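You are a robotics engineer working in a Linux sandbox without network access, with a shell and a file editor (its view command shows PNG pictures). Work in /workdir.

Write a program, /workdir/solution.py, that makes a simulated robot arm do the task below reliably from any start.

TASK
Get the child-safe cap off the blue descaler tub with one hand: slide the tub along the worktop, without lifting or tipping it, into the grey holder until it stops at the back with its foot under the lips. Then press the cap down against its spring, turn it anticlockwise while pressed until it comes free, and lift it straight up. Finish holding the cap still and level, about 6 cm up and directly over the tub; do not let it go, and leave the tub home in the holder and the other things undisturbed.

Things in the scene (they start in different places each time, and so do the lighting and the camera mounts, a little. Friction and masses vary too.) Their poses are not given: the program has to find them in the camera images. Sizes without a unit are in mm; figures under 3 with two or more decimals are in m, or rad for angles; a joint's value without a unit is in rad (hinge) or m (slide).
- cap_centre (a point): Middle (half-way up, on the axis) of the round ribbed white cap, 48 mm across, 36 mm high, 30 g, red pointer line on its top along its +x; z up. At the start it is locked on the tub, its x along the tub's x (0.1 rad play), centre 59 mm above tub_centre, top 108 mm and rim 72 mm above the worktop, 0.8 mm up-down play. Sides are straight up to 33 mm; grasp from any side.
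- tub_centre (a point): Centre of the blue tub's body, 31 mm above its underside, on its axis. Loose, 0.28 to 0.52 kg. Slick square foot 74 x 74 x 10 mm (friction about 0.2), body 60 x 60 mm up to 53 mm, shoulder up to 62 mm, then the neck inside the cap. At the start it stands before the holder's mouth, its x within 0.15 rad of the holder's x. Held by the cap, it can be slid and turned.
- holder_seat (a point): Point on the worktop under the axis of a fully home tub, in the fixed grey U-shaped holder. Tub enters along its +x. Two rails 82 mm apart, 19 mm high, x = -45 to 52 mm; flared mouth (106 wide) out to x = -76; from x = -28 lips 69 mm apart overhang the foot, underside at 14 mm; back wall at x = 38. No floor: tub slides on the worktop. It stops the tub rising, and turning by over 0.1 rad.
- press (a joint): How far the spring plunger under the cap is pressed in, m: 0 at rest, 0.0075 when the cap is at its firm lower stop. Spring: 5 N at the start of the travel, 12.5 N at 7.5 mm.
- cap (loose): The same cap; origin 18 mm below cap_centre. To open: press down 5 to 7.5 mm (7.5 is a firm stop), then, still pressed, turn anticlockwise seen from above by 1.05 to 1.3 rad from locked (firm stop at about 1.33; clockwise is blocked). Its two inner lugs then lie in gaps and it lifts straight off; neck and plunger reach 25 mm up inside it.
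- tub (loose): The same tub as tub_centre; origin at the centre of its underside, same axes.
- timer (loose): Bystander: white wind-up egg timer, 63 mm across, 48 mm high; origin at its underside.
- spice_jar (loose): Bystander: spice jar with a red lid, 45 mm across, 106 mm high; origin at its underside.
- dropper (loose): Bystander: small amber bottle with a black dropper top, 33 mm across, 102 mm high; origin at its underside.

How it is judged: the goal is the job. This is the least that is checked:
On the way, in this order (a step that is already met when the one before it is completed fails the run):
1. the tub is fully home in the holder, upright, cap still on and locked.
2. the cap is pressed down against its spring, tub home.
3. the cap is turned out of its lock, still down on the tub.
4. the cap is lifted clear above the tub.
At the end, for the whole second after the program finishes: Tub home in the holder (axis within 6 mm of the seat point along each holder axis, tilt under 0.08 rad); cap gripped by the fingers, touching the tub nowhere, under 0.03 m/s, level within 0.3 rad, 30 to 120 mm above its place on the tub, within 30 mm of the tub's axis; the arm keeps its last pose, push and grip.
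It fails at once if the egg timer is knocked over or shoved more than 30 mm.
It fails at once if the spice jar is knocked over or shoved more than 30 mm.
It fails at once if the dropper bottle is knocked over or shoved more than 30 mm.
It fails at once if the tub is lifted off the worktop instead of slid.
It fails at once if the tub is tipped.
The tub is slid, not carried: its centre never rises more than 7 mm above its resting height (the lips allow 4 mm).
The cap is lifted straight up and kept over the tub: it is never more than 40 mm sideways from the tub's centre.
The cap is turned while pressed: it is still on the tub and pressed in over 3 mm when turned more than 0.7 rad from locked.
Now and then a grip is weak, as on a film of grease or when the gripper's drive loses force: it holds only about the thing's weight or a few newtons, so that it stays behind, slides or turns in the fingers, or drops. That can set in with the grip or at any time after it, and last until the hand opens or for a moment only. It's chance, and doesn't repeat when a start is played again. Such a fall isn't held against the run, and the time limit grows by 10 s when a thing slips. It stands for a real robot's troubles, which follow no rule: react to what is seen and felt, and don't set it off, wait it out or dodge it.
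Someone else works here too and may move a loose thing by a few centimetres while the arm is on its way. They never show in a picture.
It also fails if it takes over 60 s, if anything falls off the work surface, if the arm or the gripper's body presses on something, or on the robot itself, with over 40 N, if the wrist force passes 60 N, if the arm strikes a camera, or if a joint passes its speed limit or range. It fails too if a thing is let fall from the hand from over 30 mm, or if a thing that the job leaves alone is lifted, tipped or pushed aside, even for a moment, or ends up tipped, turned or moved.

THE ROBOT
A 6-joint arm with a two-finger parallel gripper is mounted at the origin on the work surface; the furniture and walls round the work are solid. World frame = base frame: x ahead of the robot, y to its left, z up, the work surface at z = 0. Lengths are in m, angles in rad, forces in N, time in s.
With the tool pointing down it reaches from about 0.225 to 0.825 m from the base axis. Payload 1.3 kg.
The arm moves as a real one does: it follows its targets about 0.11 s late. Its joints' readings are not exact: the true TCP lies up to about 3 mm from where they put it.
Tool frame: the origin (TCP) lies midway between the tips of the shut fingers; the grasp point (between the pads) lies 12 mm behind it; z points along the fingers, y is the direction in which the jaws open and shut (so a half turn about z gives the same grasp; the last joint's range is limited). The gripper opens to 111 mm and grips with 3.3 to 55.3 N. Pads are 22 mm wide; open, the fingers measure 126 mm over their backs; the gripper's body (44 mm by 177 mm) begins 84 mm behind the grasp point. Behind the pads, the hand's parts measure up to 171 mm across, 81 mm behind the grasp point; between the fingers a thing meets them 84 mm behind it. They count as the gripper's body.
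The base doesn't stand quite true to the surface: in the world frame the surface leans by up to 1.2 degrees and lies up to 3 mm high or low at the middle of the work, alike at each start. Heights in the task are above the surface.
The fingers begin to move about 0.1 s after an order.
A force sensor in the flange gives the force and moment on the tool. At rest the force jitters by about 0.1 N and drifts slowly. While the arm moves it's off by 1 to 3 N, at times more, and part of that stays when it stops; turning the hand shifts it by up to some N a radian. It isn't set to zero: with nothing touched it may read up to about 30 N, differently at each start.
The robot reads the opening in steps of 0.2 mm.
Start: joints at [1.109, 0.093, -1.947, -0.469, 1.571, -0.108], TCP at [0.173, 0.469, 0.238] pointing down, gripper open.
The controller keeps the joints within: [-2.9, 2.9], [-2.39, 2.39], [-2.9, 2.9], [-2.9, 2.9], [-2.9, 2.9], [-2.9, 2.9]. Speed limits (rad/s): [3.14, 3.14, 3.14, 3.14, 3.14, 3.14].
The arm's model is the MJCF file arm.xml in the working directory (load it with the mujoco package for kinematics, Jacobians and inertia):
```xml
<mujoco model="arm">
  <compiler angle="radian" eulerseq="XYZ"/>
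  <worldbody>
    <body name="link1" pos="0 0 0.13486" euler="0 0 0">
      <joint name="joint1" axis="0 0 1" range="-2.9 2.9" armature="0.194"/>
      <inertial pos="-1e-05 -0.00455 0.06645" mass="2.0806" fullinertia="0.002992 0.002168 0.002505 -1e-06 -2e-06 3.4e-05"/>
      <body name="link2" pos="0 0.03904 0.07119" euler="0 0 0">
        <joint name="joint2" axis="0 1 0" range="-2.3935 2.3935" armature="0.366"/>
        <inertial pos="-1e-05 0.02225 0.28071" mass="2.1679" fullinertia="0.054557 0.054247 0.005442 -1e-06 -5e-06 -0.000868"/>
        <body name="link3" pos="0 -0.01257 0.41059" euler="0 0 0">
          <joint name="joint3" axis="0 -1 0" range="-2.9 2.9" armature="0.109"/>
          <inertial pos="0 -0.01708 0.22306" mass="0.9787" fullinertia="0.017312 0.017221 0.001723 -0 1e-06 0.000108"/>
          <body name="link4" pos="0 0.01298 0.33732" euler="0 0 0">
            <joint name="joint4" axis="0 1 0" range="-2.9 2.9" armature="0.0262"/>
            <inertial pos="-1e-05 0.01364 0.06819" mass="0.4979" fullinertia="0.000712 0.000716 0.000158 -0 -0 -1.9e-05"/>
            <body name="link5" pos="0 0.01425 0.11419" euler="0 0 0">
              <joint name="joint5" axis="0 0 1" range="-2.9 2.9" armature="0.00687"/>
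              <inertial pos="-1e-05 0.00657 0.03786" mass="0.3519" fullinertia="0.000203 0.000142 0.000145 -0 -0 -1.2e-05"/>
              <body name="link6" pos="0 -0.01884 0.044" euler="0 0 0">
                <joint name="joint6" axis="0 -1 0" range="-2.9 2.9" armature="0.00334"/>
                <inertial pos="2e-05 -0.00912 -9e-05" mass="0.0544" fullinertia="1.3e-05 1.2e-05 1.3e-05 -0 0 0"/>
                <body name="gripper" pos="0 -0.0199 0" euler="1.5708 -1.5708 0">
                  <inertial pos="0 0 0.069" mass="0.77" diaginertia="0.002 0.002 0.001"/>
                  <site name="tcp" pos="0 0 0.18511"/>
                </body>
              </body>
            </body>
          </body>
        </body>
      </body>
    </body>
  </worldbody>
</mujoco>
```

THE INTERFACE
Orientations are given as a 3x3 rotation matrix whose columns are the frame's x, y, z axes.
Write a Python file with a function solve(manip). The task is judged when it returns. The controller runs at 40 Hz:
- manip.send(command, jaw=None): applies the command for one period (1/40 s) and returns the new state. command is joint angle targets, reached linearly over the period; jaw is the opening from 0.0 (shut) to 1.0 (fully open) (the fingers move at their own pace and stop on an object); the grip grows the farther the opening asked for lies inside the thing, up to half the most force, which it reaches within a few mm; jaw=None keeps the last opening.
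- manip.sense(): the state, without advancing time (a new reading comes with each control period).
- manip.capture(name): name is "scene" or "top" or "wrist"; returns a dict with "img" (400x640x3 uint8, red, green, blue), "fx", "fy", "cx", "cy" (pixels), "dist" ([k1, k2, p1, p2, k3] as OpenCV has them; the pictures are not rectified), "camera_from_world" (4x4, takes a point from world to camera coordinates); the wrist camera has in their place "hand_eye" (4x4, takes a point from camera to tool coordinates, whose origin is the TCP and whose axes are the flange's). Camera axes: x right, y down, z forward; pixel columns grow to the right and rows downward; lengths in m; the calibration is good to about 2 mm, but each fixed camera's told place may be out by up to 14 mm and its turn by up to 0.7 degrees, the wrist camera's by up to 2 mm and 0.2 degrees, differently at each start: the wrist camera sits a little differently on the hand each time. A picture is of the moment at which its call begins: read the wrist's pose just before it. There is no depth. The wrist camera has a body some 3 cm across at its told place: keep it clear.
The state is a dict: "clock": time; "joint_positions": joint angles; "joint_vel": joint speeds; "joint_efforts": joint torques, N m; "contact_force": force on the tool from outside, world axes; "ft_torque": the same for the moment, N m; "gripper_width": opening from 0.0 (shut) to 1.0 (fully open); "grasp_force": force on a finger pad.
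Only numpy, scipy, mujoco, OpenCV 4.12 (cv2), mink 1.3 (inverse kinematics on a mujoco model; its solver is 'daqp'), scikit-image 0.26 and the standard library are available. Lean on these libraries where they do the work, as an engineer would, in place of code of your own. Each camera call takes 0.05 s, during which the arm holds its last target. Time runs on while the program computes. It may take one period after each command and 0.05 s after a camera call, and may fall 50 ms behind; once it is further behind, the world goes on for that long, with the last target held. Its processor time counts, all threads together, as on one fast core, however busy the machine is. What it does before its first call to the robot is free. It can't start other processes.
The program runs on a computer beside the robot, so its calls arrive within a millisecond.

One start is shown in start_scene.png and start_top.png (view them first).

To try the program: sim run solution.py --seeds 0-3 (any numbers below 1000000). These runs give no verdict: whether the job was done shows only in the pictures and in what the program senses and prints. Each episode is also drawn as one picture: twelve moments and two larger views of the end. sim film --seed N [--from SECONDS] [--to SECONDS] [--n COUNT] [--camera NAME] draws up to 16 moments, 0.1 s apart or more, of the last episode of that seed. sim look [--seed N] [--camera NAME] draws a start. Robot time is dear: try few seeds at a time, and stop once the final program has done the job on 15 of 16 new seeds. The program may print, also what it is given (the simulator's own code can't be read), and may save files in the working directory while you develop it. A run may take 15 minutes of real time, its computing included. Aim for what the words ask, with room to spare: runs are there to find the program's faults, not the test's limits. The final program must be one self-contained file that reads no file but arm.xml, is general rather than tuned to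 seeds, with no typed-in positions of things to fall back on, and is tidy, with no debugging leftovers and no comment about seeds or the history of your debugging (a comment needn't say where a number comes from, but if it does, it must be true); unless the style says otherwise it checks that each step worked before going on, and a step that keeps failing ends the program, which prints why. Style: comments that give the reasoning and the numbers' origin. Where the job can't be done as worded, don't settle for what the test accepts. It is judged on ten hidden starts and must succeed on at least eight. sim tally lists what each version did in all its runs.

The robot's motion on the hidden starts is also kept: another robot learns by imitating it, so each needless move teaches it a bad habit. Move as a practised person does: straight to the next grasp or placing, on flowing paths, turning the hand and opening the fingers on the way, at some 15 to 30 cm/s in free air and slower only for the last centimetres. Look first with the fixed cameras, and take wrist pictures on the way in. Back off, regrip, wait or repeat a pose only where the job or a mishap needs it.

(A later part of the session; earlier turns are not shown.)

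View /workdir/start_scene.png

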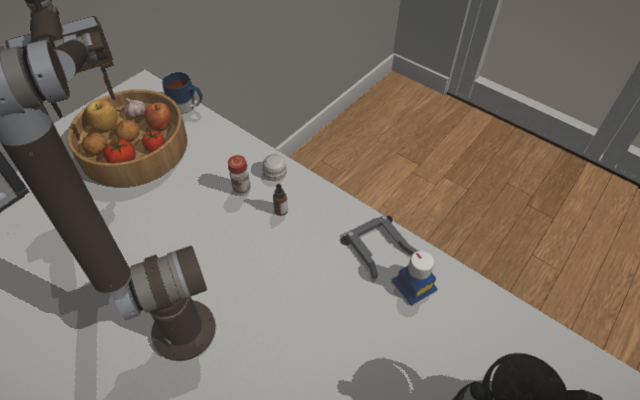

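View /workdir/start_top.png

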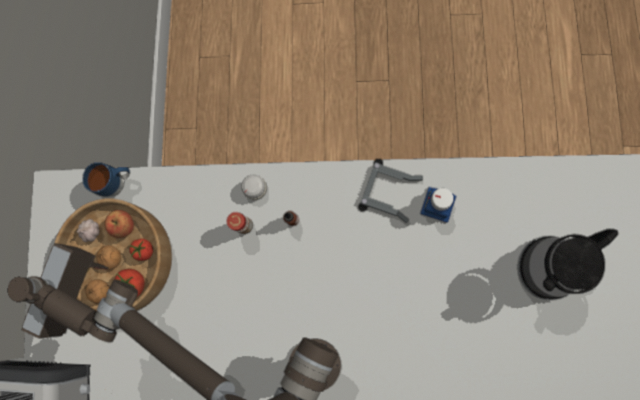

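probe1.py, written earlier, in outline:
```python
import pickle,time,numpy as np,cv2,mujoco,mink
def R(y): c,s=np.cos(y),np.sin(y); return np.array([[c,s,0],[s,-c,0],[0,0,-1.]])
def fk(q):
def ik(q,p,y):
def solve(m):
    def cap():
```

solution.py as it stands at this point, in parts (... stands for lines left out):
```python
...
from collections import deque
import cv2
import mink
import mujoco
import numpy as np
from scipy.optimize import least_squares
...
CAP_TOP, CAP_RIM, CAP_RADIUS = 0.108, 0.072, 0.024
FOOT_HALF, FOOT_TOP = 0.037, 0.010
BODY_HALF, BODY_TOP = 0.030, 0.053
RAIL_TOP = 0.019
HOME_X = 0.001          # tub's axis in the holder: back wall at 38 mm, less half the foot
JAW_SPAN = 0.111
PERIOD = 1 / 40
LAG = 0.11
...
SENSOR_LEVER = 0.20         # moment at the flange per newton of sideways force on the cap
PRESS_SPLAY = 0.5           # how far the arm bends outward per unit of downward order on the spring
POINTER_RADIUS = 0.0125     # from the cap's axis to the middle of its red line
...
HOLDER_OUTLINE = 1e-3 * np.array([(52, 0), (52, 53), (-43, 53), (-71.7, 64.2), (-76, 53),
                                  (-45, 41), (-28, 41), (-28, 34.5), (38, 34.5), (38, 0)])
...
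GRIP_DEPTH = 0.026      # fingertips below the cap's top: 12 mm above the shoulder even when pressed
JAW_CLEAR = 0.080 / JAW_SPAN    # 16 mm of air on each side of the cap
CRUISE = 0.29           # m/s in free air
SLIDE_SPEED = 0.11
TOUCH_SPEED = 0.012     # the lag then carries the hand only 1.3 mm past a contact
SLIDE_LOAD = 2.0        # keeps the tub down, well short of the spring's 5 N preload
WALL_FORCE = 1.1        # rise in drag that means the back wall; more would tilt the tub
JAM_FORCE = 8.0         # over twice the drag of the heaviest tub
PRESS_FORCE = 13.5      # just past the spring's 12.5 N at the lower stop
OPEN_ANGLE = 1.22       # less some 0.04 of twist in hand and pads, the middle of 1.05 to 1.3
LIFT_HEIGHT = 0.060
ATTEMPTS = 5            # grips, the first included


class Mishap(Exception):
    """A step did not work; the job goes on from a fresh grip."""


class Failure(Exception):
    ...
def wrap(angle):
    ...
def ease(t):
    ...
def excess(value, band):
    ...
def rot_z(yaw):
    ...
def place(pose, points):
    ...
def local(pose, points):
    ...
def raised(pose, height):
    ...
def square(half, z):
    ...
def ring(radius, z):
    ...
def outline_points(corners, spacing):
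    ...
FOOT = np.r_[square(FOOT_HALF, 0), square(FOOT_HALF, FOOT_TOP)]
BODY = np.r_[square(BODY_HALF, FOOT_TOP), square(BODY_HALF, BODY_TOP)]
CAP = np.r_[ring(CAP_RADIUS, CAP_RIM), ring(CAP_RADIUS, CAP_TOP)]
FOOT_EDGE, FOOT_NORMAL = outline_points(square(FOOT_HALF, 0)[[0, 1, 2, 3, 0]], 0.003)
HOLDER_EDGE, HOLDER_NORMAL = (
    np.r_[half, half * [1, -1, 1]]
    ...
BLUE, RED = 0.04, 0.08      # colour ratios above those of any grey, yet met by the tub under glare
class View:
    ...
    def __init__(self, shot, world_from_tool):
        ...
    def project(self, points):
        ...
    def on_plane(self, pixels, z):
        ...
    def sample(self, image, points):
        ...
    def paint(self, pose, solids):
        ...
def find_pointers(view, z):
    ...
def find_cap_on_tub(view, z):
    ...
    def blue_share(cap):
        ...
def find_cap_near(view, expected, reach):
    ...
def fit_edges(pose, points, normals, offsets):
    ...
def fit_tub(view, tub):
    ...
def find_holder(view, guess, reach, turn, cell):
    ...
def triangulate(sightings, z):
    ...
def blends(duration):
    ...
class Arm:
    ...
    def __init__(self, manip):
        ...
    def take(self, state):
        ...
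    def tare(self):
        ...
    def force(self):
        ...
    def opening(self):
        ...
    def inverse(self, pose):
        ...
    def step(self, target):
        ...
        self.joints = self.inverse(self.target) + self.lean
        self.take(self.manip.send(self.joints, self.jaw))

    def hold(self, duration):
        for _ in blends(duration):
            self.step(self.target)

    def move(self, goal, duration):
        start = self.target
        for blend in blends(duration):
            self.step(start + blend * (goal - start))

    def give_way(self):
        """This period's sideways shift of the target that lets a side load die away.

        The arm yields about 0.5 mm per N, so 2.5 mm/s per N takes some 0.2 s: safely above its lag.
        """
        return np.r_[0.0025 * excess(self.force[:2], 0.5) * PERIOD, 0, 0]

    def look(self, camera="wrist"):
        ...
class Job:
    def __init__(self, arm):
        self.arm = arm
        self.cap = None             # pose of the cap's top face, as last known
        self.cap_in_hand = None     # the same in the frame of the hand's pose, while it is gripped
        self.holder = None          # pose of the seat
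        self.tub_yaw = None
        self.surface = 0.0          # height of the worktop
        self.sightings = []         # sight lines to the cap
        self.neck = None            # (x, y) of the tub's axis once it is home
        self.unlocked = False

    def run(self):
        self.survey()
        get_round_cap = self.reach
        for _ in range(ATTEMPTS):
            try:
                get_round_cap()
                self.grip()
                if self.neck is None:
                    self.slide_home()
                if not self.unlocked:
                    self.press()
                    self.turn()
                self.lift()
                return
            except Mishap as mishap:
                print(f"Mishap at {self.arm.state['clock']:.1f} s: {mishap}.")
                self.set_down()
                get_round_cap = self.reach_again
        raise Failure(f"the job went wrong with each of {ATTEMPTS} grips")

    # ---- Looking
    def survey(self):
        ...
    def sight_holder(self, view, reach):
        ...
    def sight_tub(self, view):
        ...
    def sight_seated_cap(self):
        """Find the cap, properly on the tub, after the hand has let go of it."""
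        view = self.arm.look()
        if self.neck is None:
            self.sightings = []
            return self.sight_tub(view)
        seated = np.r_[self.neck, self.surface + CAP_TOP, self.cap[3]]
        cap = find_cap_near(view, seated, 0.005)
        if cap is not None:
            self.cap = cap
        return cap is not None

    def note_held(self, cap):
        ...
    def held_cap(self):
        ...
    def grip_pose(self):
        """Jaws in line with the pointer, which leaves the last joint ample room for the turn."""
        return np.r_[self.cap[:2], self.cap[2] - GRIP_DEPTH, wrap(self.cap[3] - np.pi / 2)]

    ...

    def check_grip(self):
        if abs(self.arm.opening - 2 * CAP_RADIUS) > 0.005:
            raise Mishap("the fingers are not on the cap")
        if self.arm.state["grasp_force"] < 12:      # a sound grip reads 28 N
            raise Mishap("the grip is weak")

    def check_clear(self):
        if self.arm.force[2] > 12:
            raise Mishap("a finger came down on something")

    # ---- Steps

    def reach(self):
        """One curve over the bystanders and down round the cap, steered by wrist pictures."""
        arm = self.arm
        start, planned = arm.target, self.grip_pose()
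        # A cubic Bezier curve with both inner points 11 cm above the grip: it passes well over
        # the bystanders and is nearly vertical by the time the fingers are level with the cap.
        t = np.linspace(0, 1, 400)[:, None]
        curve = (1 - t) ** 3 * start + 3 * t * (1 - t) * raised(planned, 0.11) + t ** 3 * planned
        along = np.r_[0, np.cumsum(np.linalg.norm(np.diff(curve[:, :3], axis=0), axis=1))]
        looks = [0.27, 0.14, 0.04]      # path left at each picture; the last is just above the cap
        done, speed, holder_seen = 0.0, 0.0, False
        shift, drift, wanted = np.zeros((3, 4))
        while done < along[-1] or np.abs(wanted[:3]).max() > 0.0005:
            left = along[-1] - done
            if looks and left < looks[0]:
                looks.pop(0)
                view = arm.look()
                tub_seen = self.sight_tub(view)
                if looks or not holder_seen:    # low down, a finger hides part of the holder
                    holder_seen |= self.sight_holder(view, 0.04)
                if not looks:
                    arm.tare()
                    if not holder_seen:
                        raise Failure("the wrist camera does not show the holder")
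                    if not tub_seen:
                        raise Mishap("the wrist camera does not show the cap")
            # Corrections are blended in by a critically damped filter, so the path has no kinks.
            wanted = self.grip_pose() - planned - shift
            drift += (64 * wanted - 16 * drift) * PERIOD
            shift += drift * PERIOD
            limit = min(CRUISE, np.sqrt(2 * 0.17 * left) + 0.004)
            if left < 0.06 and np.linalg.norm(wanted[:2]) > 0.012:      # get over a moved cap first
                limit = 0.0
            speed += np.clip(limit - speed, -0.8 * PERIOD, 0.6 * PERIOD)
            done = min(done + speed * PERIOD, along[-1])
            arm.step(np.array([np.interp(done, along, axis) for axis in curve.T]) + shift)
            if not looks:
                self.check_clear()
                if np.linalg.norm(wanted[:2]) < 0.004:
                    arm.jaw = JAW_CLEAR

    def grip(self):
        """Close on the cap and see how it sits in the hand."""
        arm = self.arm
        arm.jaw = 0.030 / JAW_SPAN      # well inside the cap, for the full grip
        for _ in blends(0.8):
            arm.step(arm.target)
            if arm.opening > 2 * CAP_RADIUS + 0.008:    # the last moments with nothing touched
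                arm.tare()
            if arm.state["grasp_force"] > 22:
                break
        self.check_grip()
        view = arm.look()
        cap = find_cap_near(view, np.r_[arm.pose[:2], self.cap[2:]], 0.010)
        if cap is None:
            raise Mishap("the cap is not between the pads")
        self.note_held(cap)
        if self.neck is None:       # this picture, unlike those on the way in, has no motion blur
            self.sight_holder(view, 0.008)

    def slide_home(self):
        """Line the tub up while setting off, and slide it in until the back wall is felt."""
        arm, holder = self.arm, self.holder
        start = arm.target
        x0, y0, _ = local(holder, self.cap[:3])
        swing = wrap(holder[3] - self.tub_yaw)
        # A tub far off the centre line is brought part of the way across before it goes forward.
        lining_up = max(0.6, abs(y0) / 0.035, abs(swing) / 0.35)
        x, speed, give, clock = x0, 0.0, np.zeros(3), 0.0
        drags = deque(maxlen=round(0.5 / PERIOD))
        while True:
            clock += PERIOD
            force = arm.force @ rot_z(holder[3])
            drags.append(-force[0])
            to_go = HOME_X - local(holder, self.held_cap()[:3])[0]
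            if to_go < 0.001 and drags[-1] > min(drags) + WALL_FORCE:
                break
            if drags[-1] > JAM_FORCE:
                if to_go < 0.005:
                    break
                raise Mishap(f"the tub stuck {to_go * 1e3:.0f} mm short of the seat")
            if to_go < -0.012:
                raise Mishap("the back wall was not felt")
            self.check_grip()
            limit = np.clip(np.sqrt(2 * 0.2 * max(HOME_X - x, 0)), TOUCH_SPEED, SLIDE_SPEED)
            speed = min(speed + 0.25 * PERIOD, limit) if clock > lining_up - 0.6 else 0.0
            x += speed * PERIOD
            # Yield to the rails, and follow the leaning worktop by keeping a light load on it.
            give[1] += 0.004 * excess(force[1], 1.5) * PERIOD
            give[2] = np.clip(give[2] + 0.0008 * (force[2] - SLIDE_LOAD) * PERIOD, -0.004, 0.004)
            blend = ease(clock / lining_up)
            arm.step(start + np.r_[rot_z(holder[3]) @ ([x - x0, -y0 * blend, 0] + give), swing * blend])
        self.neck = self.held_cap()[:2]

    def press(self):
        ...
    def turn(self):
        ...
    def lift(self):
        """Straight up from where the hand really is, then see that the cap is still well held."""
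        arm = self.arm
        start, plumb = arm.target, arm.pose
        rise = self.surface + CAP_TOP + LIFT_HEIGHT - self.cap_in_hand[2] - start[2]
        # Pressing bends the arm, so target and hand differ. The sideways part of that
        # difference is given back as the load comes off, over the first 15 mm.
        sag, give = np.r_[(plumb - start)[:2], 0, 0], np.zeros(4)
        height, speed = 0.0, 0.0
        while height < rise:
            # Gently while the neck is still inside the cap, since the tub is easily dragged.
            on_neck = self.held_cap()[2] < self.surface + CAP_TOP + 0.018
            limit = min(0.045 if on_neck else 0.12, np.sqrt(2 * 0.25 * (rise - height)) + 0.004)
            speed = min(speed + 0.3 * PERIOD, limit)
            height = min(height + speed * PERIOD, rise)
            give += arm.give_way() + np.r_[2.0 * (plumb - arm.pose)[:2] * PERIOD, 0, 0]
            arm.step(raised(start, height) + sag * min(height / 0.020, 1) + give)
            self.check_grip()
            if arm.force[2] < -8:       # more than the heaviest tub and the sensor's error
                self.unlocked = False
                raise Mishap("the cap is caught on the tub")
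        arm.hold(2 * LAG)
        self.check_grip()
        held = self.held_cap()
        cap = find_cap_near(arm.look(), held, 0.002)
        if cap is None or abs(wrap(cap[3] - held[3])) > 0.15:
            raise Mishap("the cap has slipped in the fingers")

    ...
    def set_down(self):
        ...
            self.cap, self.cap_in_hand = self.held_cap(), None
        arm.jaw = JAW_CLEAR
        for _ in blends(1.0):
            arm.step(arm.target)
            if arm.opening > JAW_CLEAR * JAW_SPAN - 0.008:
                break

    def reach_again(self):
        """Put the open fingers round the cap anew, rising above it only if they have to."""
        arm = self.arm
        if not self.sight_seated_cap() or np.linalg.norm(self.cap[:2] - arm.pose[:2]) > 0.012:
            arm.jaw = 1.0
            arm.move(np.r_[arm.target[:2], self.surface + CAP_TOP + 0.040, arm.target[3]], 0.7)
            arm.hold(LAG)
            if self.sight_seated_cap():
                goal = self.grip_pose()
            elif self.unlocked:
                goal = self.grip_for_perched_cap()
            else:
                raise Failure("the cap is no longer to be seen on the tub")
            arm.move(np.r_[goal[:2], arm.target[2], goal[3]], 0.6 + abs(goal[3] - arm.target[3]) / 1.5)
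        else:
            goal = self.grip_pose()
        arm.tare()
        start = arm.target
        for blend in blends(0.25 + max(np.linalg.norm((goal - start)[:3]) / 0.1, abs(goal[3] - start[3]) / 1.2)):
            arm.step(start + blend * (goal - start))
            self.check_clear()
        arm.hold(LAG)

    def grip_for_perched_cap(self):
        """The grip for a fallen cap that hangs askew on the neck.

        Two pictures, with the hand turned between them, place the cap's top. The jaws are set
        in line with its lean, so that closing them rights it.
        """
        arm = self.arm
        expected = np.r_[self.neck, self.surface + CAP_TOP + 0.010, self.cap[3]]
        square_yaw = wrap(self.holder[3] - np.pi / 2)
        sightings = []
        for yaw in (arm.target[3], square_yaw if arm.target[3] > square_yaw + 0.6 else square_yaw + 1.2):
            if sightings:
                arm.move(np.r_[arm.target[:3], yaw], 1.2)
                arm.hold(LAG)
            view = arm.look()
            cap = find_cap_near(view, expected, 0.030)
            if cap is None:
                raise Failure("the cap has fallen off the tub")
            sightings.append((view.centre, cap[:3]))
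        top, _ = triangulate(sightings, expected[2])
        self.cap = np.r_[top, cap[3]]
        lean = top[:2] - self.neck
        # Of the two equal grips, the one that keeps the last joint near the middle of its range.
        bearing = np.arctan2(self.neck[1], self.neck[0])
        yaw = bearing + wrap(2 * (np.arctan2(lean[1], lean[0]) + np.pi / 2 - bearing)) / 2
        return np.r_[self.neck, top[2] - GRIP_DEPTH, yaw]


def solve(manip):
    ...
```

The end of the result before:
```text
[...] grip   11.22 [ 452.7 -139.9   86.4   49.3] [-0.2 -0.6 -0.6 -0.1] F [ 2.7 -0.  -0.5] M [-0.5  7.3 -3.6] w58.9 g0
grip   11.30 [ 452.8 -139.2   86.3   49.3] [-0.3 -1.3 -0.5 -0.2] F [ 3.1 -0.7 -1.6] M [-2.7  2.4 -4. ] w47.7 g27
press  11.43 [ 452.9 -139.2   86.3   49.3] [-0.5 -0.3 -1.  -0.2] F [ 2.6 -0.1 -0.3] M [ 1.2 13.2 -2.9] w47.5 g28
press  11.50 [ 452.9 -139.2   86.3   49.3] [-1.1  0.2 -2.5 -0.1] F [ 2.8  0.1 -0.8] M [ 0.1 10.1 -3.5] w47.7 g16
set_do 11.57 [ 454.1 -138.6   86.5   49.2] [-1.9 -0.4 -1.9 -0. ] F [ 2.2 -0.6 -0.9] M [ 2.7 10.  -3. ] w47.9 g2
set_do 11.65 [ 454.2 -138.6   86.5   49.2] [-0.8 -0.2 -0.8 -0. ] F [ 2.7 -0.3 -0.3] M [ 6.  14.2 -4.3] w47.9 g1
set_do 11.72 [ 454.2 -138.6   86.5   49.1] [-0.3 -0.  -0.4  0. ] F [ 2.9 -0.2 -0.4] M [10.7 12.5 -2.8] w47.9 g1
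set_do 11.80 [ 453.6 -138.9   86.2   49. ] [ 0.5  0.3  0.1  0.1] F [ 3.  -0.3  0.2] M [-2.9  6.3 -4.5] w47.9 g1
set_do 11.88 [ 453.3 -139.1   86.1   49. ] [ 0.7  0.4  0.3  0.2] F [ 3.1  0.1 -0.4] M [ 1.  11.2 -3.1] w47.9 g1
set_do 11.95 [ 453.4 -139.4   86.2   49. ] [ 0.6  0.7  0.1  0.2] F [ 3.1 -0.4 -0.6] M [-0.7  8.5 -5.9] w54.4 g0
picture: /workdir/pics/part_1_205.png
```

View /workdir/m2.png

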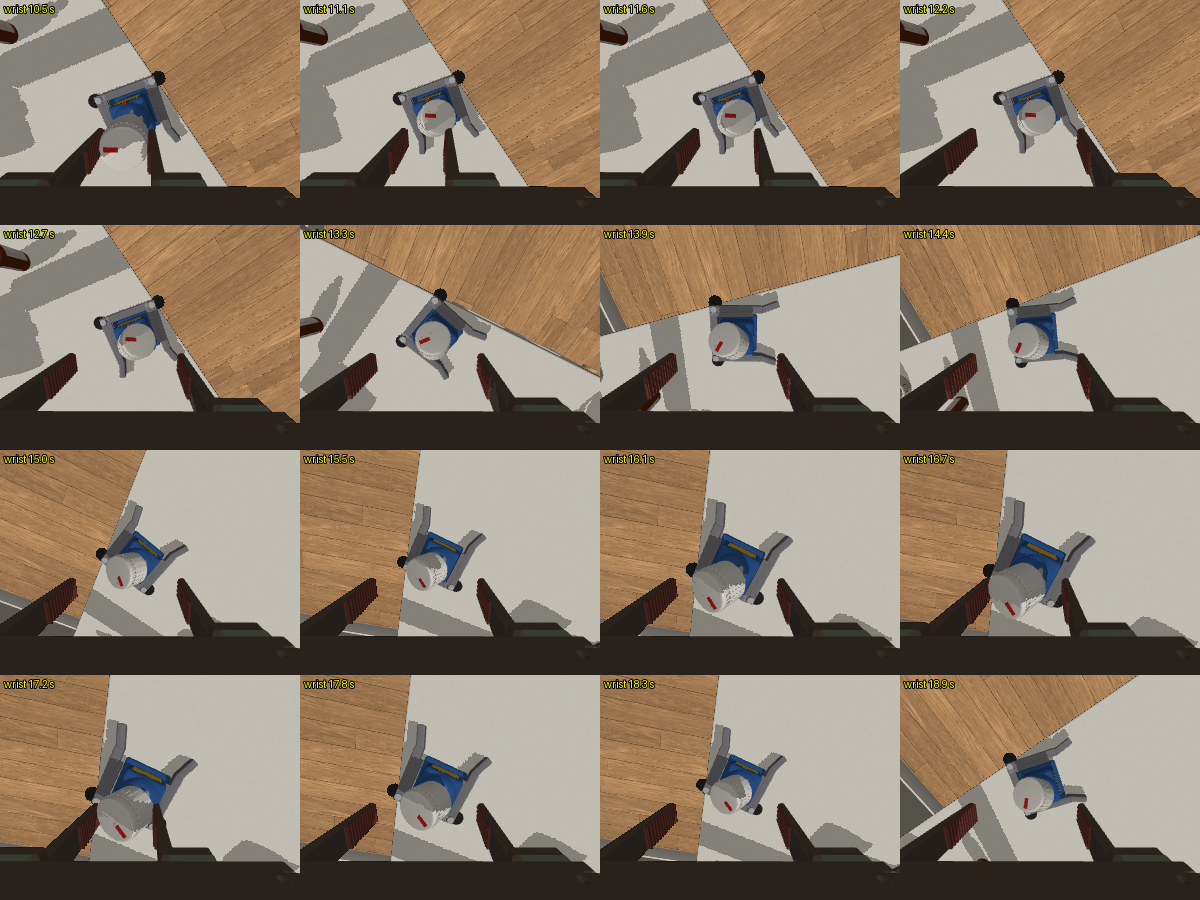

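```bash
cd /workdir; cat > ed.py <<'E'
s=open('solution.py').read()
def rep(a,b):
    global s
    assert s.count(a)==1,(s.count(a),a); s=s.replace(a,b)
def between(a,b,new):
    global s
    i=s.index(a);j=s.index(b,i);s=s[:i]+new+s[j:]
rep('ATTEMPTS = 5            # grips, the first included','''ATTEMPTS = 8            # grips, the first included
LAST_START = 48.0       # s; a grip begun later might not end within the 60 s allowed''')
rep('''                self.set_down()
                get_round_cap = self.reach_again
        raise Failure(f"the job went wrong with each of {ATTEMPTS} grips")''','''                self.set_down()
                get_round_cap = self.reach_again
            if self.arm.state["clock"] > LAST_START:
                raise Failure("there is no time left for another grip")
        raise Failure(f"the job went wrong with each of {ATTEMPTS} grips")''')
rep('''                if self.neck is None:
                    self.slide_home()
                if not self.unlocked:
                    self.press()''','''                if not self.unlocked:
                    self.slide_home()       # after a regrip too, which may have nudged the tub
                    self.press()''')
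between('    def move(self','    def give_way','''    def move(self, goal):
        """A short straight move and time to settle; it peaks below 0.25 m/s and 2.1 rad/s."""
        start = self.target
        change = goal - start
        for blend in blends(0.25 + max(np.linalg.norm(change[:3]) / 0.13, abs(change[3]) / 1.1)):
            self.step(start + blend * change)
            self.check_clear()
        self.hold(LAG)

    def check_clear(self):
        if self.force[2] > 12:
            raise Mishap("a finger came down on something")

''')
rep('''    def check_clear(self):
        if self.arm.force[2] > 12:
            raise Mishap("a finger came down on something")

''','')
rep('''                self.check_clear()
                if np.linalg''','''                arm.check_clear()
                if np.linalg''')
between('    def reach_again','    def grip_for_perched_cap','''    def reach_again(self):
        """Put the open fingers round the cap anew, rising above it only if they have to."""
        arm = self.arm
        arm.tare()
        if self.sight_seated_cap() and np.linalg.norm(self.cap[:2] - arm.pose[:2]) < 0.012:
            arm.move(self.grip_pose())
            return
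        arm.jaw = 1.0
        arm.move(np.r_[arm.target[:2], self.surface + CAP_TOP + 0.040, arm.target[3]])
        if self.sight_seated_cap():
            goal = self.grip_pose()
        elif self.unlocked:
            goal = self.grip_for_perched_cap()
        else:
            raise Failure("the cap is no longer to be seen on the tub")
        arm.move(np.r_[goal[:2], arm.target[2], goal[3]])
        arm.tare()
        arm.move(goal)

''')
rep('''                arm.move(np.r_[arm.target[:3], yaw], 1.2)
                arm.hold(LAG)
''','''                arm.move(np.r_[arm.target[:3], yaw])
''')
rep('''in line with its lean, so that closing them rights it.''','''in line with its lean, so that closing them rights it unless the lean is steep.''')
rep('''        return np.r_[self.cap[:2], self.cap[2] - GRIP_DEPTH, wrap(self.cap[3] - np.pi / 2)]''',
'''        pose = np.r_[self.cap[:3], wrap(self.cap[3] - np.pi / 2)]
        return np.r_[place(pose, [0, -self.sight_error, -GRIP_DEPTH]), pose[3]]''')
rep('''        self.unlocked = False

    def run''','''        self.unlocked = False
        self.sight_error = 0.0      # how far along the jaws a gripped, hence centred, cap seems to lie

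    def run''')
rep('''        if self.neck is None:       # this picture, unlike those on the way in, has no motion blur
            self.sight_holder(view, 0.008)
''','''        if self.neck is None:
            self.sight_error = self.cap_in_hand[1]
            self.sight_holder(view, 0.008)      # unlike those on the way in, this picture has no blur
''')
rep('''            if to_go < 0.001 and drags[-1] > min(drags) + WALL_FORCE:''','''            # The wall shows as a rise over the recent drag, taken as no less than usual sliding friction.
            if to_go < 0.001 and drags[-1] > max(min(drags), 1.1) + WALL_FORCE:''')
rep('''        self.neck = self.held_cap()[:2]
''','''        self.neck, self.tub_yaw = self.held_cap()[:2], holder[3]
''')
open('solution.py','w').write(s)
E
python ed.py; cat solution.py | sed -n '1,60p;270,700p'; python - <<'E'
import pickle,glob,numpy as np,solution as S
from probe1 import fk
for f in sorted(glob.glob('data/r_*'))[2:]:
    d=pickle.load(open(f,'rb'));o=[]
    for p,n,s,c in d['shots']:
        if p in('turn','lift'):
            T=fk(s['joint_positions']);P=np.r_[T[:3,3],np.arctan2(T[1,0],T[0,0])];cap=S.find_cap_near(S.View(c,T),P+[0,0,.026,1.57],.01)
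            if cap is not None:o.append(S.local(P,cap[:3])[:2]*1e3)
    print(np.round(np.linalg.norm(np.diff(o,axis=0),axis=1),2) if len(o)>1 else '',end=' ')
E
```

```text
"""Slide the descaler tub into its holder, then press, turn and lift off its child-safe cap.

One grasp does the whole job. The hand points down and takes the cap with its jaws
in line with the holder, so one pad pushes the tub and the push needs no friction.
The cameras give the poses; the wrist force finds the back wall and the spring's stop.

A pose is (x, y, z, yaw) in the world frame. Lengths are in m, angles in rad, forces in N.
"""
from collections import deque

import cv2
import mink
import mujoco
import numpy as np
from scipy.optimize import least_squares

# ---- Sizes from the task description ----
CAP_TOP, CAP_RIM, CAP_RADIUS = 0.108, 0.072, 0.024
FOOT_HALF, FOOT_TOP = 0.037, 0.010
BODY_HALF, BODY_TOP = 0.030, 0.053
RAIL_TOP = 0.019
HOME_X = 0.001          # tub's axis in the holder: back wall at 38 mm, less half the foot
JAW_SPAN = 0.111
PERIOD = 1 / 40
LAG = 0.11

# ---- Measured in trial runs, from the arm's sensors and wrist pictures ----
SENSOR_LEVER = 0.20         # moment at the flange per newton of sideways force on the cap
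PRESS_SPLAY = 0.5           # how far the arm bends outward per unit of downward order on the spring
POINTER_RADIUS = 0.0125     # from the cap's axis to the middle of its red line
# Half the outline of the holder's top face. The inner side is as described; walls are 12 mm thick.
HOLDER_OUTLINE = 1e-3 * np.array([(52, 0), (52, 53), (-43, 53), (-71.7, 64.2), (-76, 53),
                                  (-45, 41), (-28, 41), (-28, 34.5), (38, 34.5), (38, 0)])

# ---- Choices ----
GRIP_DEPTH = 0.026      # fingertips below the cap's top: 12 mm above the shoulder even when pressed
JAW_CLEAR = 0.080 / JAW_SPAN    # 16 mm of air on each side of the cap
CRUISE = 0.29           # m/s in free air
SLIDE_SPEED = 0.11
TOUCH_SPEED = 0.012     # the lag then carries the hand only 1.3 mm past a contact
SLIDE_LOAD = 2.0        # keeps the tub down, well short of the spring's 5 N preload
WALL_FORCE = 1.1        # rise in drag that means the back wall; more would tilt the tub
JAM_FORCE = 8.0         # over twice the drag of the heaviest tub
PRESS_FORCE = 13.5      # just past the spring's 12.5 N at the lower stop
OPEN_ANGLE = 1.22       # less some 0.04 of twist in hand and pads, the middle of 1.05 to 1.3
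LIFT_HEIGHT = 0.060
ATTEMPTS = 8            # grips, the first included
LAST_START = 48.0       # s; a grip begun later might not end within the 60 s allowed


class Mishap(Exception):
    """A step did not work; the job goes on from a fresh grip."""


class Failure(Exception):
    """The job cannot go on."""


# ---------------------------------------------------------------- geometry

    grid = np.stack([*np.meshgrid(ticks, ticks), np.full((len(ticks),) * 2, RAIL_TOP)], -1)
    flat = view.sample(log_grey, place(guess, grid))
    dx, dy = (cv2.Sobel(flat, cv2.CV_32F, *order, scale=1 / 8) for order in ((1, 0), (0, 1)))
    strength = np.hypot(dx, dy)
    scale = strength * (strength + 0.03) + 1e-9
    # Cosine and sine of twice the gradient's angle: the same for either sign of an edge.
    cosines, sines = (np.lib.stride_tricks.sliding_window_view(part / scale, (2 * shifts + 1,) * 2)
                      for part in (dx * dx - dy * dy, 2 * dx * dy))
    holder, best = None, 0.35       # a true match scores about 0.7
    for yaw in np.linspace(-turn, turn, 2 * int(turn / (15 * cell)) + 3):
        cols, rows = (np.rint(HOLDER_EDGE @ rot_z(yaw).T / cell).astype(int) + size).T[:2]
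        angles = 2 * (np.arctan2(HOLDER_NORMAL[:, 1], HOLDER_NORMAL[:, 0]) + yaw).astype(np.float32)
        scores = (np.tensordot(np.cos(angles), cosines[rows, cols], 1)
                  + np.tensordot(np.sin(angles), sines[rows, cols], 1)) / len(angles)
        if scores.max() > best:
            best = scores.max()
            row, col = np.unravel_index(scores.argmax(), scores.shape)
            holder = np.r_[place(guess, [(col - shifts) * cell, (row - shifts) * cell, 0]), guess[3] + yaw]
    if holder is None:
        return None
    steps = np.linspace(-2 * cell, 2 * cell, 25)
    profile = view.sample(log_grey, place(holder, HOLDER_EDGE[:, None] + steps[:, None] * HOLDER_NORMAL[:, None]))
    slope = np.abs(profile[:, 4:] - profile[:, :-4])
    peak = slope.argmax(1)
    good = (slope.max(1) > 0.04) & (peak > 0) & (peak < slope.shape[1] - 1)
    return fit_edges(holder, HOLDER_EDGE[good], HOLDER_NORMAL[good], steps[2:-2][peak[good]])


def triangulate(sightings, z):
    """The point where sight lines (eye, point) meet, and the largest miss.

    The height is drawn weakly towards z, so one line is enough.
    """
    rows, values = [[0, 0, 0.1]], [0.1 * z]
    for eye, point in sightings:
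        slope = (point - eye)[:2] / (point - eye)[2]
        rows += list(np.c_[np.eye(2), -slope])
        values += list(point[:2] - slope * point[2])
    meeting = np.linalg.lstsq(rows, values, rcond=None)[0]
    return meeting, np.abs(rows @ meeting - values).max()


# ---------------------------------------------------------------- moving and feeling

def blends(duration):
    """An eased 0-to-1 ramp, one value per control period."""
    count = max(1, round(duration / PERIOD))
    return ease(np.arange(1, count + 1) / count)


class Arm:
    """Steers the downward-pointing hand by pose, and reads the wrist sensor against a tare."""

    def __init__(self, manip):
        self.manip = manip
        self.config = mink.Configuration(mujoco.MjModel.from_xml_path("arm.xml"))
        self.task = mink.FrameTask("tcp", "site", position_cost=1.0, orientation_cost=1.0)
        self.readings = deque(maxlen=3)
        self.jaw = 1.0
        self.take(manip.sense())
        self.tare()
        self.target = self.pose.copy()
        self.joints = np.array(self.state["joint_positions"])
        # The hand starts a little off vertical; this difference is faded out as it sets off.
        self.lean = self.joints - self.inverse(self.target)

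    def take(self, state):
        self.state = state
        self.config.update(np.array(state["joint_positions"]))
        self.tool = self.config.get_transform_frame_to_world("tcp", "site").as_matrix()
        self.pose = np.r_[self.tool[:3, 3], np.arctan2(self.tool[1, 0], self.tool[0, 0])]
        # The sensor's offset turns with the hand, so readings are kept in tool axes.
        self.readings.append(np.array([state["contact_force"], state["ft_torque"]]) @ self.tool[:3, :3])

    def tare(self):
        self.bias = np.mean(self.readings, 0)

    @property
    def force(self):
        """Force on the hand in world axes.

        The sideways part comes from the moments, which err by about 0.3 N in these terms
        where the force readings err by 3 N.
        """
        force, moment = (np.mean(self.readings, 0) - self.bias) @ self.tool[:3, :3].T
        return np.array([-moment[1] / SENSOR_LEVER, moment[0] / SENSOR_LEVER, force[2]])

    @property
    def opening(self):
        return self.state["gripper_width"] * JAW_SPAN

    def inverse(self, pose):
        pointing_down = mink.SO3.from_matrix(rot_z(pose[3]) @ np.diag([1.0, -1.0, -1.0]))
        self.task.set_target(mink.SE3.from_rotation_and_translation(pointing_down, pose[:3]))
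        self.config.update(self.joints)
        for _ in range(2):
            self.config.integrate_inplace(mink.solve_ik(self.config, [self.task], 1.0, "daqp", 1e-6), 1.0)
        return self.config.q.copy()

    def step(self, target):
        """One control period."""
        self.target = np.array(target)
        self.lean *= 0.93
        self.joints = self.inverse(self.target) + self.lean
        self.take(self.manip.send(self.joints, self.jaw))

    def hold(self, duration):
        for _ in blends(duration):
            self.step(self.target)

    def move(self, goal):
        """A short straight move and time to settle; it peaks below 0.25 m/s and 2.1 rad/s."""
        start = self.target
        change = goal - start
        for blend in blends(0.25 + max(np.linalg.norm(change[:3]) / 0.13, abs(change[3]) / 1.1)):
            self.step(start + blend * change)
            self.check_clear()
        self.hold(LAG)

    def check_clear(self):
        if self.force[2] > 12:
            raise Mishap("a finger came down on something")

    def give_way(self):
        """This period's sideways shift of the target that lets a side load die away.

        The arm yields about 0.5 mm per N, so 2.5 mm/s per N takes some 0.2 s: safely above its lag.
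        """
        return np.r_[0.0025 * excess(self.force[:2], 0.5) * PERIOD, 0, 0]

    def look(self, camera="wrist"):
        self.take(self.manip.sense())
        return View(self.manip.capture(camera), self.tool)


# ---------------------------------------------------------------- the job

class Job:
    def __init__(self, arm):
        self.arm = arm
        self.cap = None             # pose of the cap's top face, as last known
        self.cap_in_hand = None     # the same in the frame of the hand's pose, while it is gripped
        self.holder = None          # pose of the seat
        self.tub_yaw = None
        self.surface = 0.0          # height of the worktop
        self.sightings = []         # sight lines to the cap
        self.neck = None            # (x, y) of the tub's axis once it is home
        self.unlocked = False
        self.sight_error = 0.0      # how far along the jaws a gripped, hence centred, cap seems to lie

    def run(self):
        self.survey()
        get_round_cap = self.reach
        for _ in range(ATTEMPTS):
            try:
                get_round_cap()
                self.grip()
                if not self.unlocked:
                    self.slide_home()       # after a regrip too, which may have nudged the tub
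                    self.press()
                    self.turn()
                self.lift()
                return
            except Mishap as mishap:
                print(f"Mishap at {self.arm.state['clock']:.1f} s: {mishap}.")
                self.set_down()
                get_round_cap = self.reach_again
            if self.arm.state["clock"] > LAST_START:
                raise Failure("there is no time left for another grip")
        raise Failure(f"the job went wrong with each of {ATTEMPTS} grips")

    # ---- Looking

    def survey(self):
        """Rough poses from a fixed camera: good to 3 cm, enough to set off."""
        for camera in ("top", "scene"):
            view = self.arm.look(camera)
            cap = find_cap_on_tub(view, CAP_TOP)
            tub = None if cap is None else fit_tub(view, raised(cap, -CAP_TOP))
            if tub is None:
                continue
            # The tub stands before the mouth, so the seat is at least 76 + 37 mm ahead of it.
            holder = find_holder(view, np.r_[place(tub, [0.155, 0, 0]), tub[3]], 0.065, 0.3, 0.002)
            if holder is not None:
                self.cap, self.tub_yaw, self.holder = raised(tub, CAP_TOP), tub[3], holder
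                return
        raise Failure("the fixed cameras do not show the tub and its holder")

    def sight_holder(self, view, reach):
        guess = np.r_[self.holder[:2], self.surface, self.holder[3]]
        holder = find_holder(view, guess, reach, 0.04, 0.0015)
        if holder is not None:
            self.holder = holder
        return holder is not None

    def sight_tub(self, view):
        """Update cap and tub from a wrist picture; sight lines from several places give the height."""
        cap = find_cap_on_tub(view, self.surface + CAP_TOP)
        if cap is None:
            return False
        self.sightings.append((view.centre, cap[:3]))
        point, miss = triangulate(self.sightings, cap[2])
        if miss > 0.002 or abs(point[2] - CAP_TOP) > 0.014:     # someone has moved the tub
            self.sightings, point = self.sightings[-1:], cap[:3]
        self.cap, self.surface = np.r_[point, cap[3]], point[2] - CAP_TOP
        tub = fit_tub(view, raised(self.cap, -CAP_TOP))
        self.tub_yaw = cap[3] if tub is None else tub[3]
        return True

    def sight_seated_cap(self):
        """Find the cap, properly on the tub, after the hand has let go of it."""
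        view = self.arm.look()
        if self.neck is None:
            self.sightings = []
            return self.sight_tub(view)
        seated = np.r_[self.neck, self.surface + CAP_TOP, self.cap[3]]
        cap = find_cap_near(view, seated, 0.005)
        if cap is not None:
            self.cap = cap
        return cap is not None

    def note_held(self, cap):
        self.cap = cap
        self.cap_in_hand = np.r_[local(self.arm.pose, cap[:3]), wrap(cap[3] - self.arm.pose[3])]

    def held_cap(self):
        """Where the cap's top is if it has not slipped in the fingers."""
        return np.r_[place(self.arm.pose, self.cap_in_hand[:3]), self.arm.pose[3] + self.cap_in_hand[3]]

    def grip_pose(self):
        """Jaws in line with the pointer, which leaves the last joint ample room for the turn."""
        pose = np.r_[self.cap[:3], wrap(self.cap[3] - np.pi / 2)]
        return np.r_[place(pose, [0, -self.sight_error, -GRIP_DEPTH]), pose[3]]

    # ---- Checks

    def check_grip(self):
        if abs(self.arm.opening - 2 * CAP_RADIUS) > 0.005:
            raise Mishap("the fingers are not on the cap")
        if self.arm.state["grasp_force"] < 12:      # a sound grip reads 28 N
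            raise Mishap("the grip is weak")

    # ---- Steps

    def reach(self):
        """One curve over the bystanders and down round the cap, steered by wrist pictures."""
        arm = self.arm
        start, planned = arm.target, self.grip_pose()
        # A cubic Bezier curve with both inner points 11 cm above the grip: it passes well over
        # the bystanders and is nearly vertical by the time the fingers are level with the cap.
        t = np.linspace(0, 1, 400)[:, None]
        curve = (1 - t) ** 3 * start + 3 * t * (1 - t) * raised(planned, 0.11) + t ** 3 * planned
        along = np.r_[0, np.cumsum(np.linalg.norm(np.diff(curve[:, :3], axis=0), axis=1))]
        looks = [0.27, 0.14, 0.04]      # path left at each picture; the last is just above the cap
        done, speed, holder_seen = 0.0, 0.0, False
        shift, drift, wanted = np.zeros((3, 4))
        while done < along[-1] or np.abs(wanted[:3]).max() > 0.0005:
            left = along[-1] - done
            if looks and left < looks[0]:
                looks.pop(0)
                view = arm.look()
                tub_seen = self.sight_tub(view)
                if looks or not holder_seen:    # low down, a finger hides part of the holder
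                    holder_seen |= self.sight_holder(view, 0.04)
                if not looks:
                    arm.tare()
                    if not holder_seen:
                        raise Failure("the wrist camera does not show the holder")
                    if not tub_seen:
                        raise Mishap("the wrist camera does not show the cap")
            # Corrections are blended in by a critically damped filter, so the path has no kinks.
            wanted = self.grip_pose() - planned - shift
            drift += (64 * wanted - 16 * drift) * PERIOD
            shift += drift * PERIOD
            limit = min(CRUISE, np.sqrt(2 * 0.17 * left) + 0.004)
            if left < 0.06 and np.linalg.norm(wanted[:2]) > 0.012:      # get over a moved cap first
                limit = 0.0
            speed += np.clip(limit - speed, -0.8 * PERIOD, 0.6 * PERIOD)
            done = min(done + speed * PERIOD, along[-1])
            arm.step(np.array([np.interp(done, along, axis) for axis in curve.T]) + shift)
            if not looks:
                arm.check_clear()
                if np.linalg.norm(wanted[:2]) < 0.004:
                    arm.jaw = JAW_CLEAR

    def grip(self):
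        """Close on the cap and see how it sits in the hand."""
        arm = self.arm
        arm.jaw = 0.030 / JAW_SPAN      # well inside the cap, for the full grip
        for _ in blends(0.8):
            arm.step(arm.target)
            if arm.opening > 2 * CAP_RADIUS + 0.008:    # the last moments with nothing touched
                arm.tare()
            if arm.state["grasp_force"] > 22:
                break
        self.check_grip()
        view = arm.look()
        cap = find_cap_near(view, np.r_[arm.pose[:2], self.cap[2:]], 0.010)
        if cap is None:
            raise Mishap("the cap is not between the pads")
        self.note_held(cap)
        if self.neck is None:
            self.sight_error = self.cap_in_hand[1]
            self.sight_holder(view, 0.008)      # unlike those on the way in, this picture has no blur

    def slide_home(self):
        """Line the tub up while setting off, and slide it in until the back wall is felt."""
        arm, holder = self.arm, self.holder
        start = arm.target
        x0, y0, _ = local(holder, self.cap[:3])
        swing = wrap(holder[3] - self.tub_yaw)
        # A tub far off the centre line is brought part of the way across before it goes forward.
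        lining_up = max(0.6, abs(y0) / 0.035, abs(swing) / 0.35)
        x, speed, give, clock = x0, 0.0, np.zeros(3), 0.0
        drags = deque(maxlen=round(0.5 / PERIOD))
        while True:
            clock += PERIOD
            force = arm.force @ rot_z(holder[3])
            drags.append(-force[0])
            to_go = HOME_X - local(holder, self.held_cap()[:3])[0]
            # The wall shows as a rise over the recent drag, taken as no less than usual sliding friction.
            if to_go < 0.001 and drags[-1] > max(min(drags), 1.1) + WALL_FORCE:
                break
            if drags[-1] > JAM_FORCE:
                if to_go < 0.005:
                    break
                raise Mishap(f"the tub stuck {to_go * 1e3:.0f} mm short of the seat")
            if to_go < -0.012:
                raise Mishap("the back wall was not felt")
            self.check_grip()
            limit = np.clip(np.sqrt(2 * 0.2 * max(HOME_X - x, 0)), TOUCH_SPEED, SLIDE_SPEED)
            speed = min(speed + 0.25 * PERIOD, limit) if clock > lining_up - 0.6 else 0.0
            x += speed * PERIOD
            # Yield to the rails, and follow the leaning worktop by keeping a light load on it.
            give[1] += 0.004 * excess(force[1], 1.5) * PERIOD
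            give[2] = np.clip(give[2] + 0.0008 * (force[2] - SLIDE_LOAD) * PERIOD, -0.004, 0.004)
            blend = ease(clock / lining_up)
            arm.step(start + np.r_[rot_z(holder[3]) @ ([x - x0, -y0 * blend, 0] + give), swing * blend])
        self.neck, self.tub_yaw = self.held_cap()[:2], holder[3]

    def press(self):
        """Push the cap straight down to its lower stop, with no side load left on the tub."""
        arm = self.arm
        top, speed = arm.pose[2], 0.0
        way = np.r_[-PRESS_SPLAY * arm.pose[:2] / np.linalg.norm(arm.pose[:2]), -1, 0]
        # The target's lead over the hand is what still pushes the tub against the back wall.
        lead = np.r_[(arm.target - arm.pose)[:2], 0, 0]
        while True:
            travel, load = top - arm.pose[2], arm.force[2]
            # The travel guards against a reading that is too high; a half-turned cap has less of it.
            if load > PRESS_FORCE + (0 if travel > 0.0065 else 5):
                return
            if travel > 0.014 or (travel > 0.007 and load < 5):
                raise Mishap("the fingers slid down the cap")
            if top - arm.target[2] > 0.030:
                raise Mishap("the cap does not go down")
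            self.check_grip()
            speed = min(speed + 0.15 * PERIOD, 0.025 if load < 9 else TOUCH_SPEED)
            arm.step(arm.target + way * speed * PERIOD - 0.3 * lead + arm.give_way())
            lead *= 0.7

    def turn(self):
        """Turn the pressed cap to where its lugs are free, and see that it came along."""
        arm = self.arm
        first_yaw = arm.target[3]
        angle = OPEN_ANGLE - wrap(self.held_cap()[3] - self.holder[3])
        for blend in blends(0.4 + abs(angle) / 1.3):
            arm.step(np.r_[arm.target[:3], first_yaw + blend * angle] + arm.give_way())
            self.check_grip()
            if arm.force[2] < 5:
                raise Mishap("the cap slid up in the fingers")
        arm.hold(PERIOD)
        cap = find_cap_near(arm.look(), self.held_cap(), 0.009)
        if cap is None or wrap(cap[3] - self.holder[3]) < OPEN_ANGLE - 0.11:
            raise Mishap("the cap did not turn with the fingers")
        self.neck, self.unlocked = cap[:2], True
        self.note_held(cap)

    def lift(self):
        """Straight up from where the hand really is, then see that the cap is still well held."""
        arm = self.arm
        start, plumb = arm.target, arm.pose
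        rise = self.surface + CAP_TOP + LIFT_HEIGHT - self.cap_in_hand[2] - start[2]
        # Pressing bends the arm, so target and hand differ. The sideways part of that
        # difference is given back as the load comes off, over the first 15 mm.
        sag, give = np.r_[(plumb - start)[:2], 0, 0], np.zeros(4)
        height, speed = 0.0, 0.0
        while height < rise:
            # Gently while the neck is still inside the cap, since the tub is easily dragged.
            on_neck = self.held_cap()[2] < self.surface + CAP_TOP + 0.018
            limit = min(0.045 if on_neck else 0.12, np.sqrt(2 * 0.25 * (rise - height)) + 0.004)
            speed = min(speed + 0.3 * PERIOD, limit)
            height = min(height + speed * PERIOD, rise)
            give += arm.give_way() + np.r_[2.0 * (plumb - arm.pose)[:2] * PERIOD, 0, 0]
            arm.step(raised(start, height) + sag * min(height / 0.020, 1) + give)
            self.check_grip()
            if arm.force[2] < -8:       # more than the heaviest tub and the sensor's error
                self.unlocked = False
                raise Mishap("the cap is caught on the tub")
        arm.hold(2 * LAG)
        self.check_grip()
        held = self.held_cap()
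        cap = find_cap_near(arm.look(), held, 0.002)
        if cap is None or abs(wrap(cap[3] - held[3])) > 0.15:
            raise Mishap("the cap has slipped in the fingers")

    # ---- Recovery

    def set_down(self):
        """Bring the cap to rest on its plunger, neither pressed nor lifted, and let go."""
        arm = self.arm
        for _ in blends(0.25):      # stop, and take back the push that the target's lead makes
            arm.step(arm.target + np.r_[0.25 * (arm.pose - arm.target)[:3], 0])
        if self.cap_in_hand is not None:
            resting = self.surface + CAP_TOP - self.cap_in_hand[2]
            if arm.pose[2] < resting + 0.010:
                # Let the spring up first: it would shoot an unlocked cap out of opening fingers.
                while arm.force[2] > 2.5 and arm.pose[2] < resting and arm.target[2] < resting + 0.010:
                    arm.step(raised(arm.target, 0.02 * PERIOD) + arm.give_way())
            else:
                arm.tare()
                speed = 0.0
                while arm.target[2] > resting and arm.force[2] < 3 and arm.opening > 2 * CAP_RADIUS - 0.005:
                    speed = min(speed + 0.3 * PERIOD, 0.045)
                    centring = np.r_[2.0 * (self.neck - self.held_cap()[:2]) * PERIOD, 0, 0]
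                    arm.step(raised(arm.target, -speed * PERIOD) + centring + arm.give_way())
            self.cap, self.cap_in_hand = self.held_cap(), None
        arm.jaw = JAW_CLEAR
        for _ in blends(1.0):
            arm.step(arm.target)
            if arm.opening > JAW_CLEAR * JAW_SPAN - 0.008:
[1.2] [1.06] [1.05] [1.05] [1.13] [0.97] [1.13] [1.18]   [3.86 4.61] [1.2] [4.79] [1.3]
```

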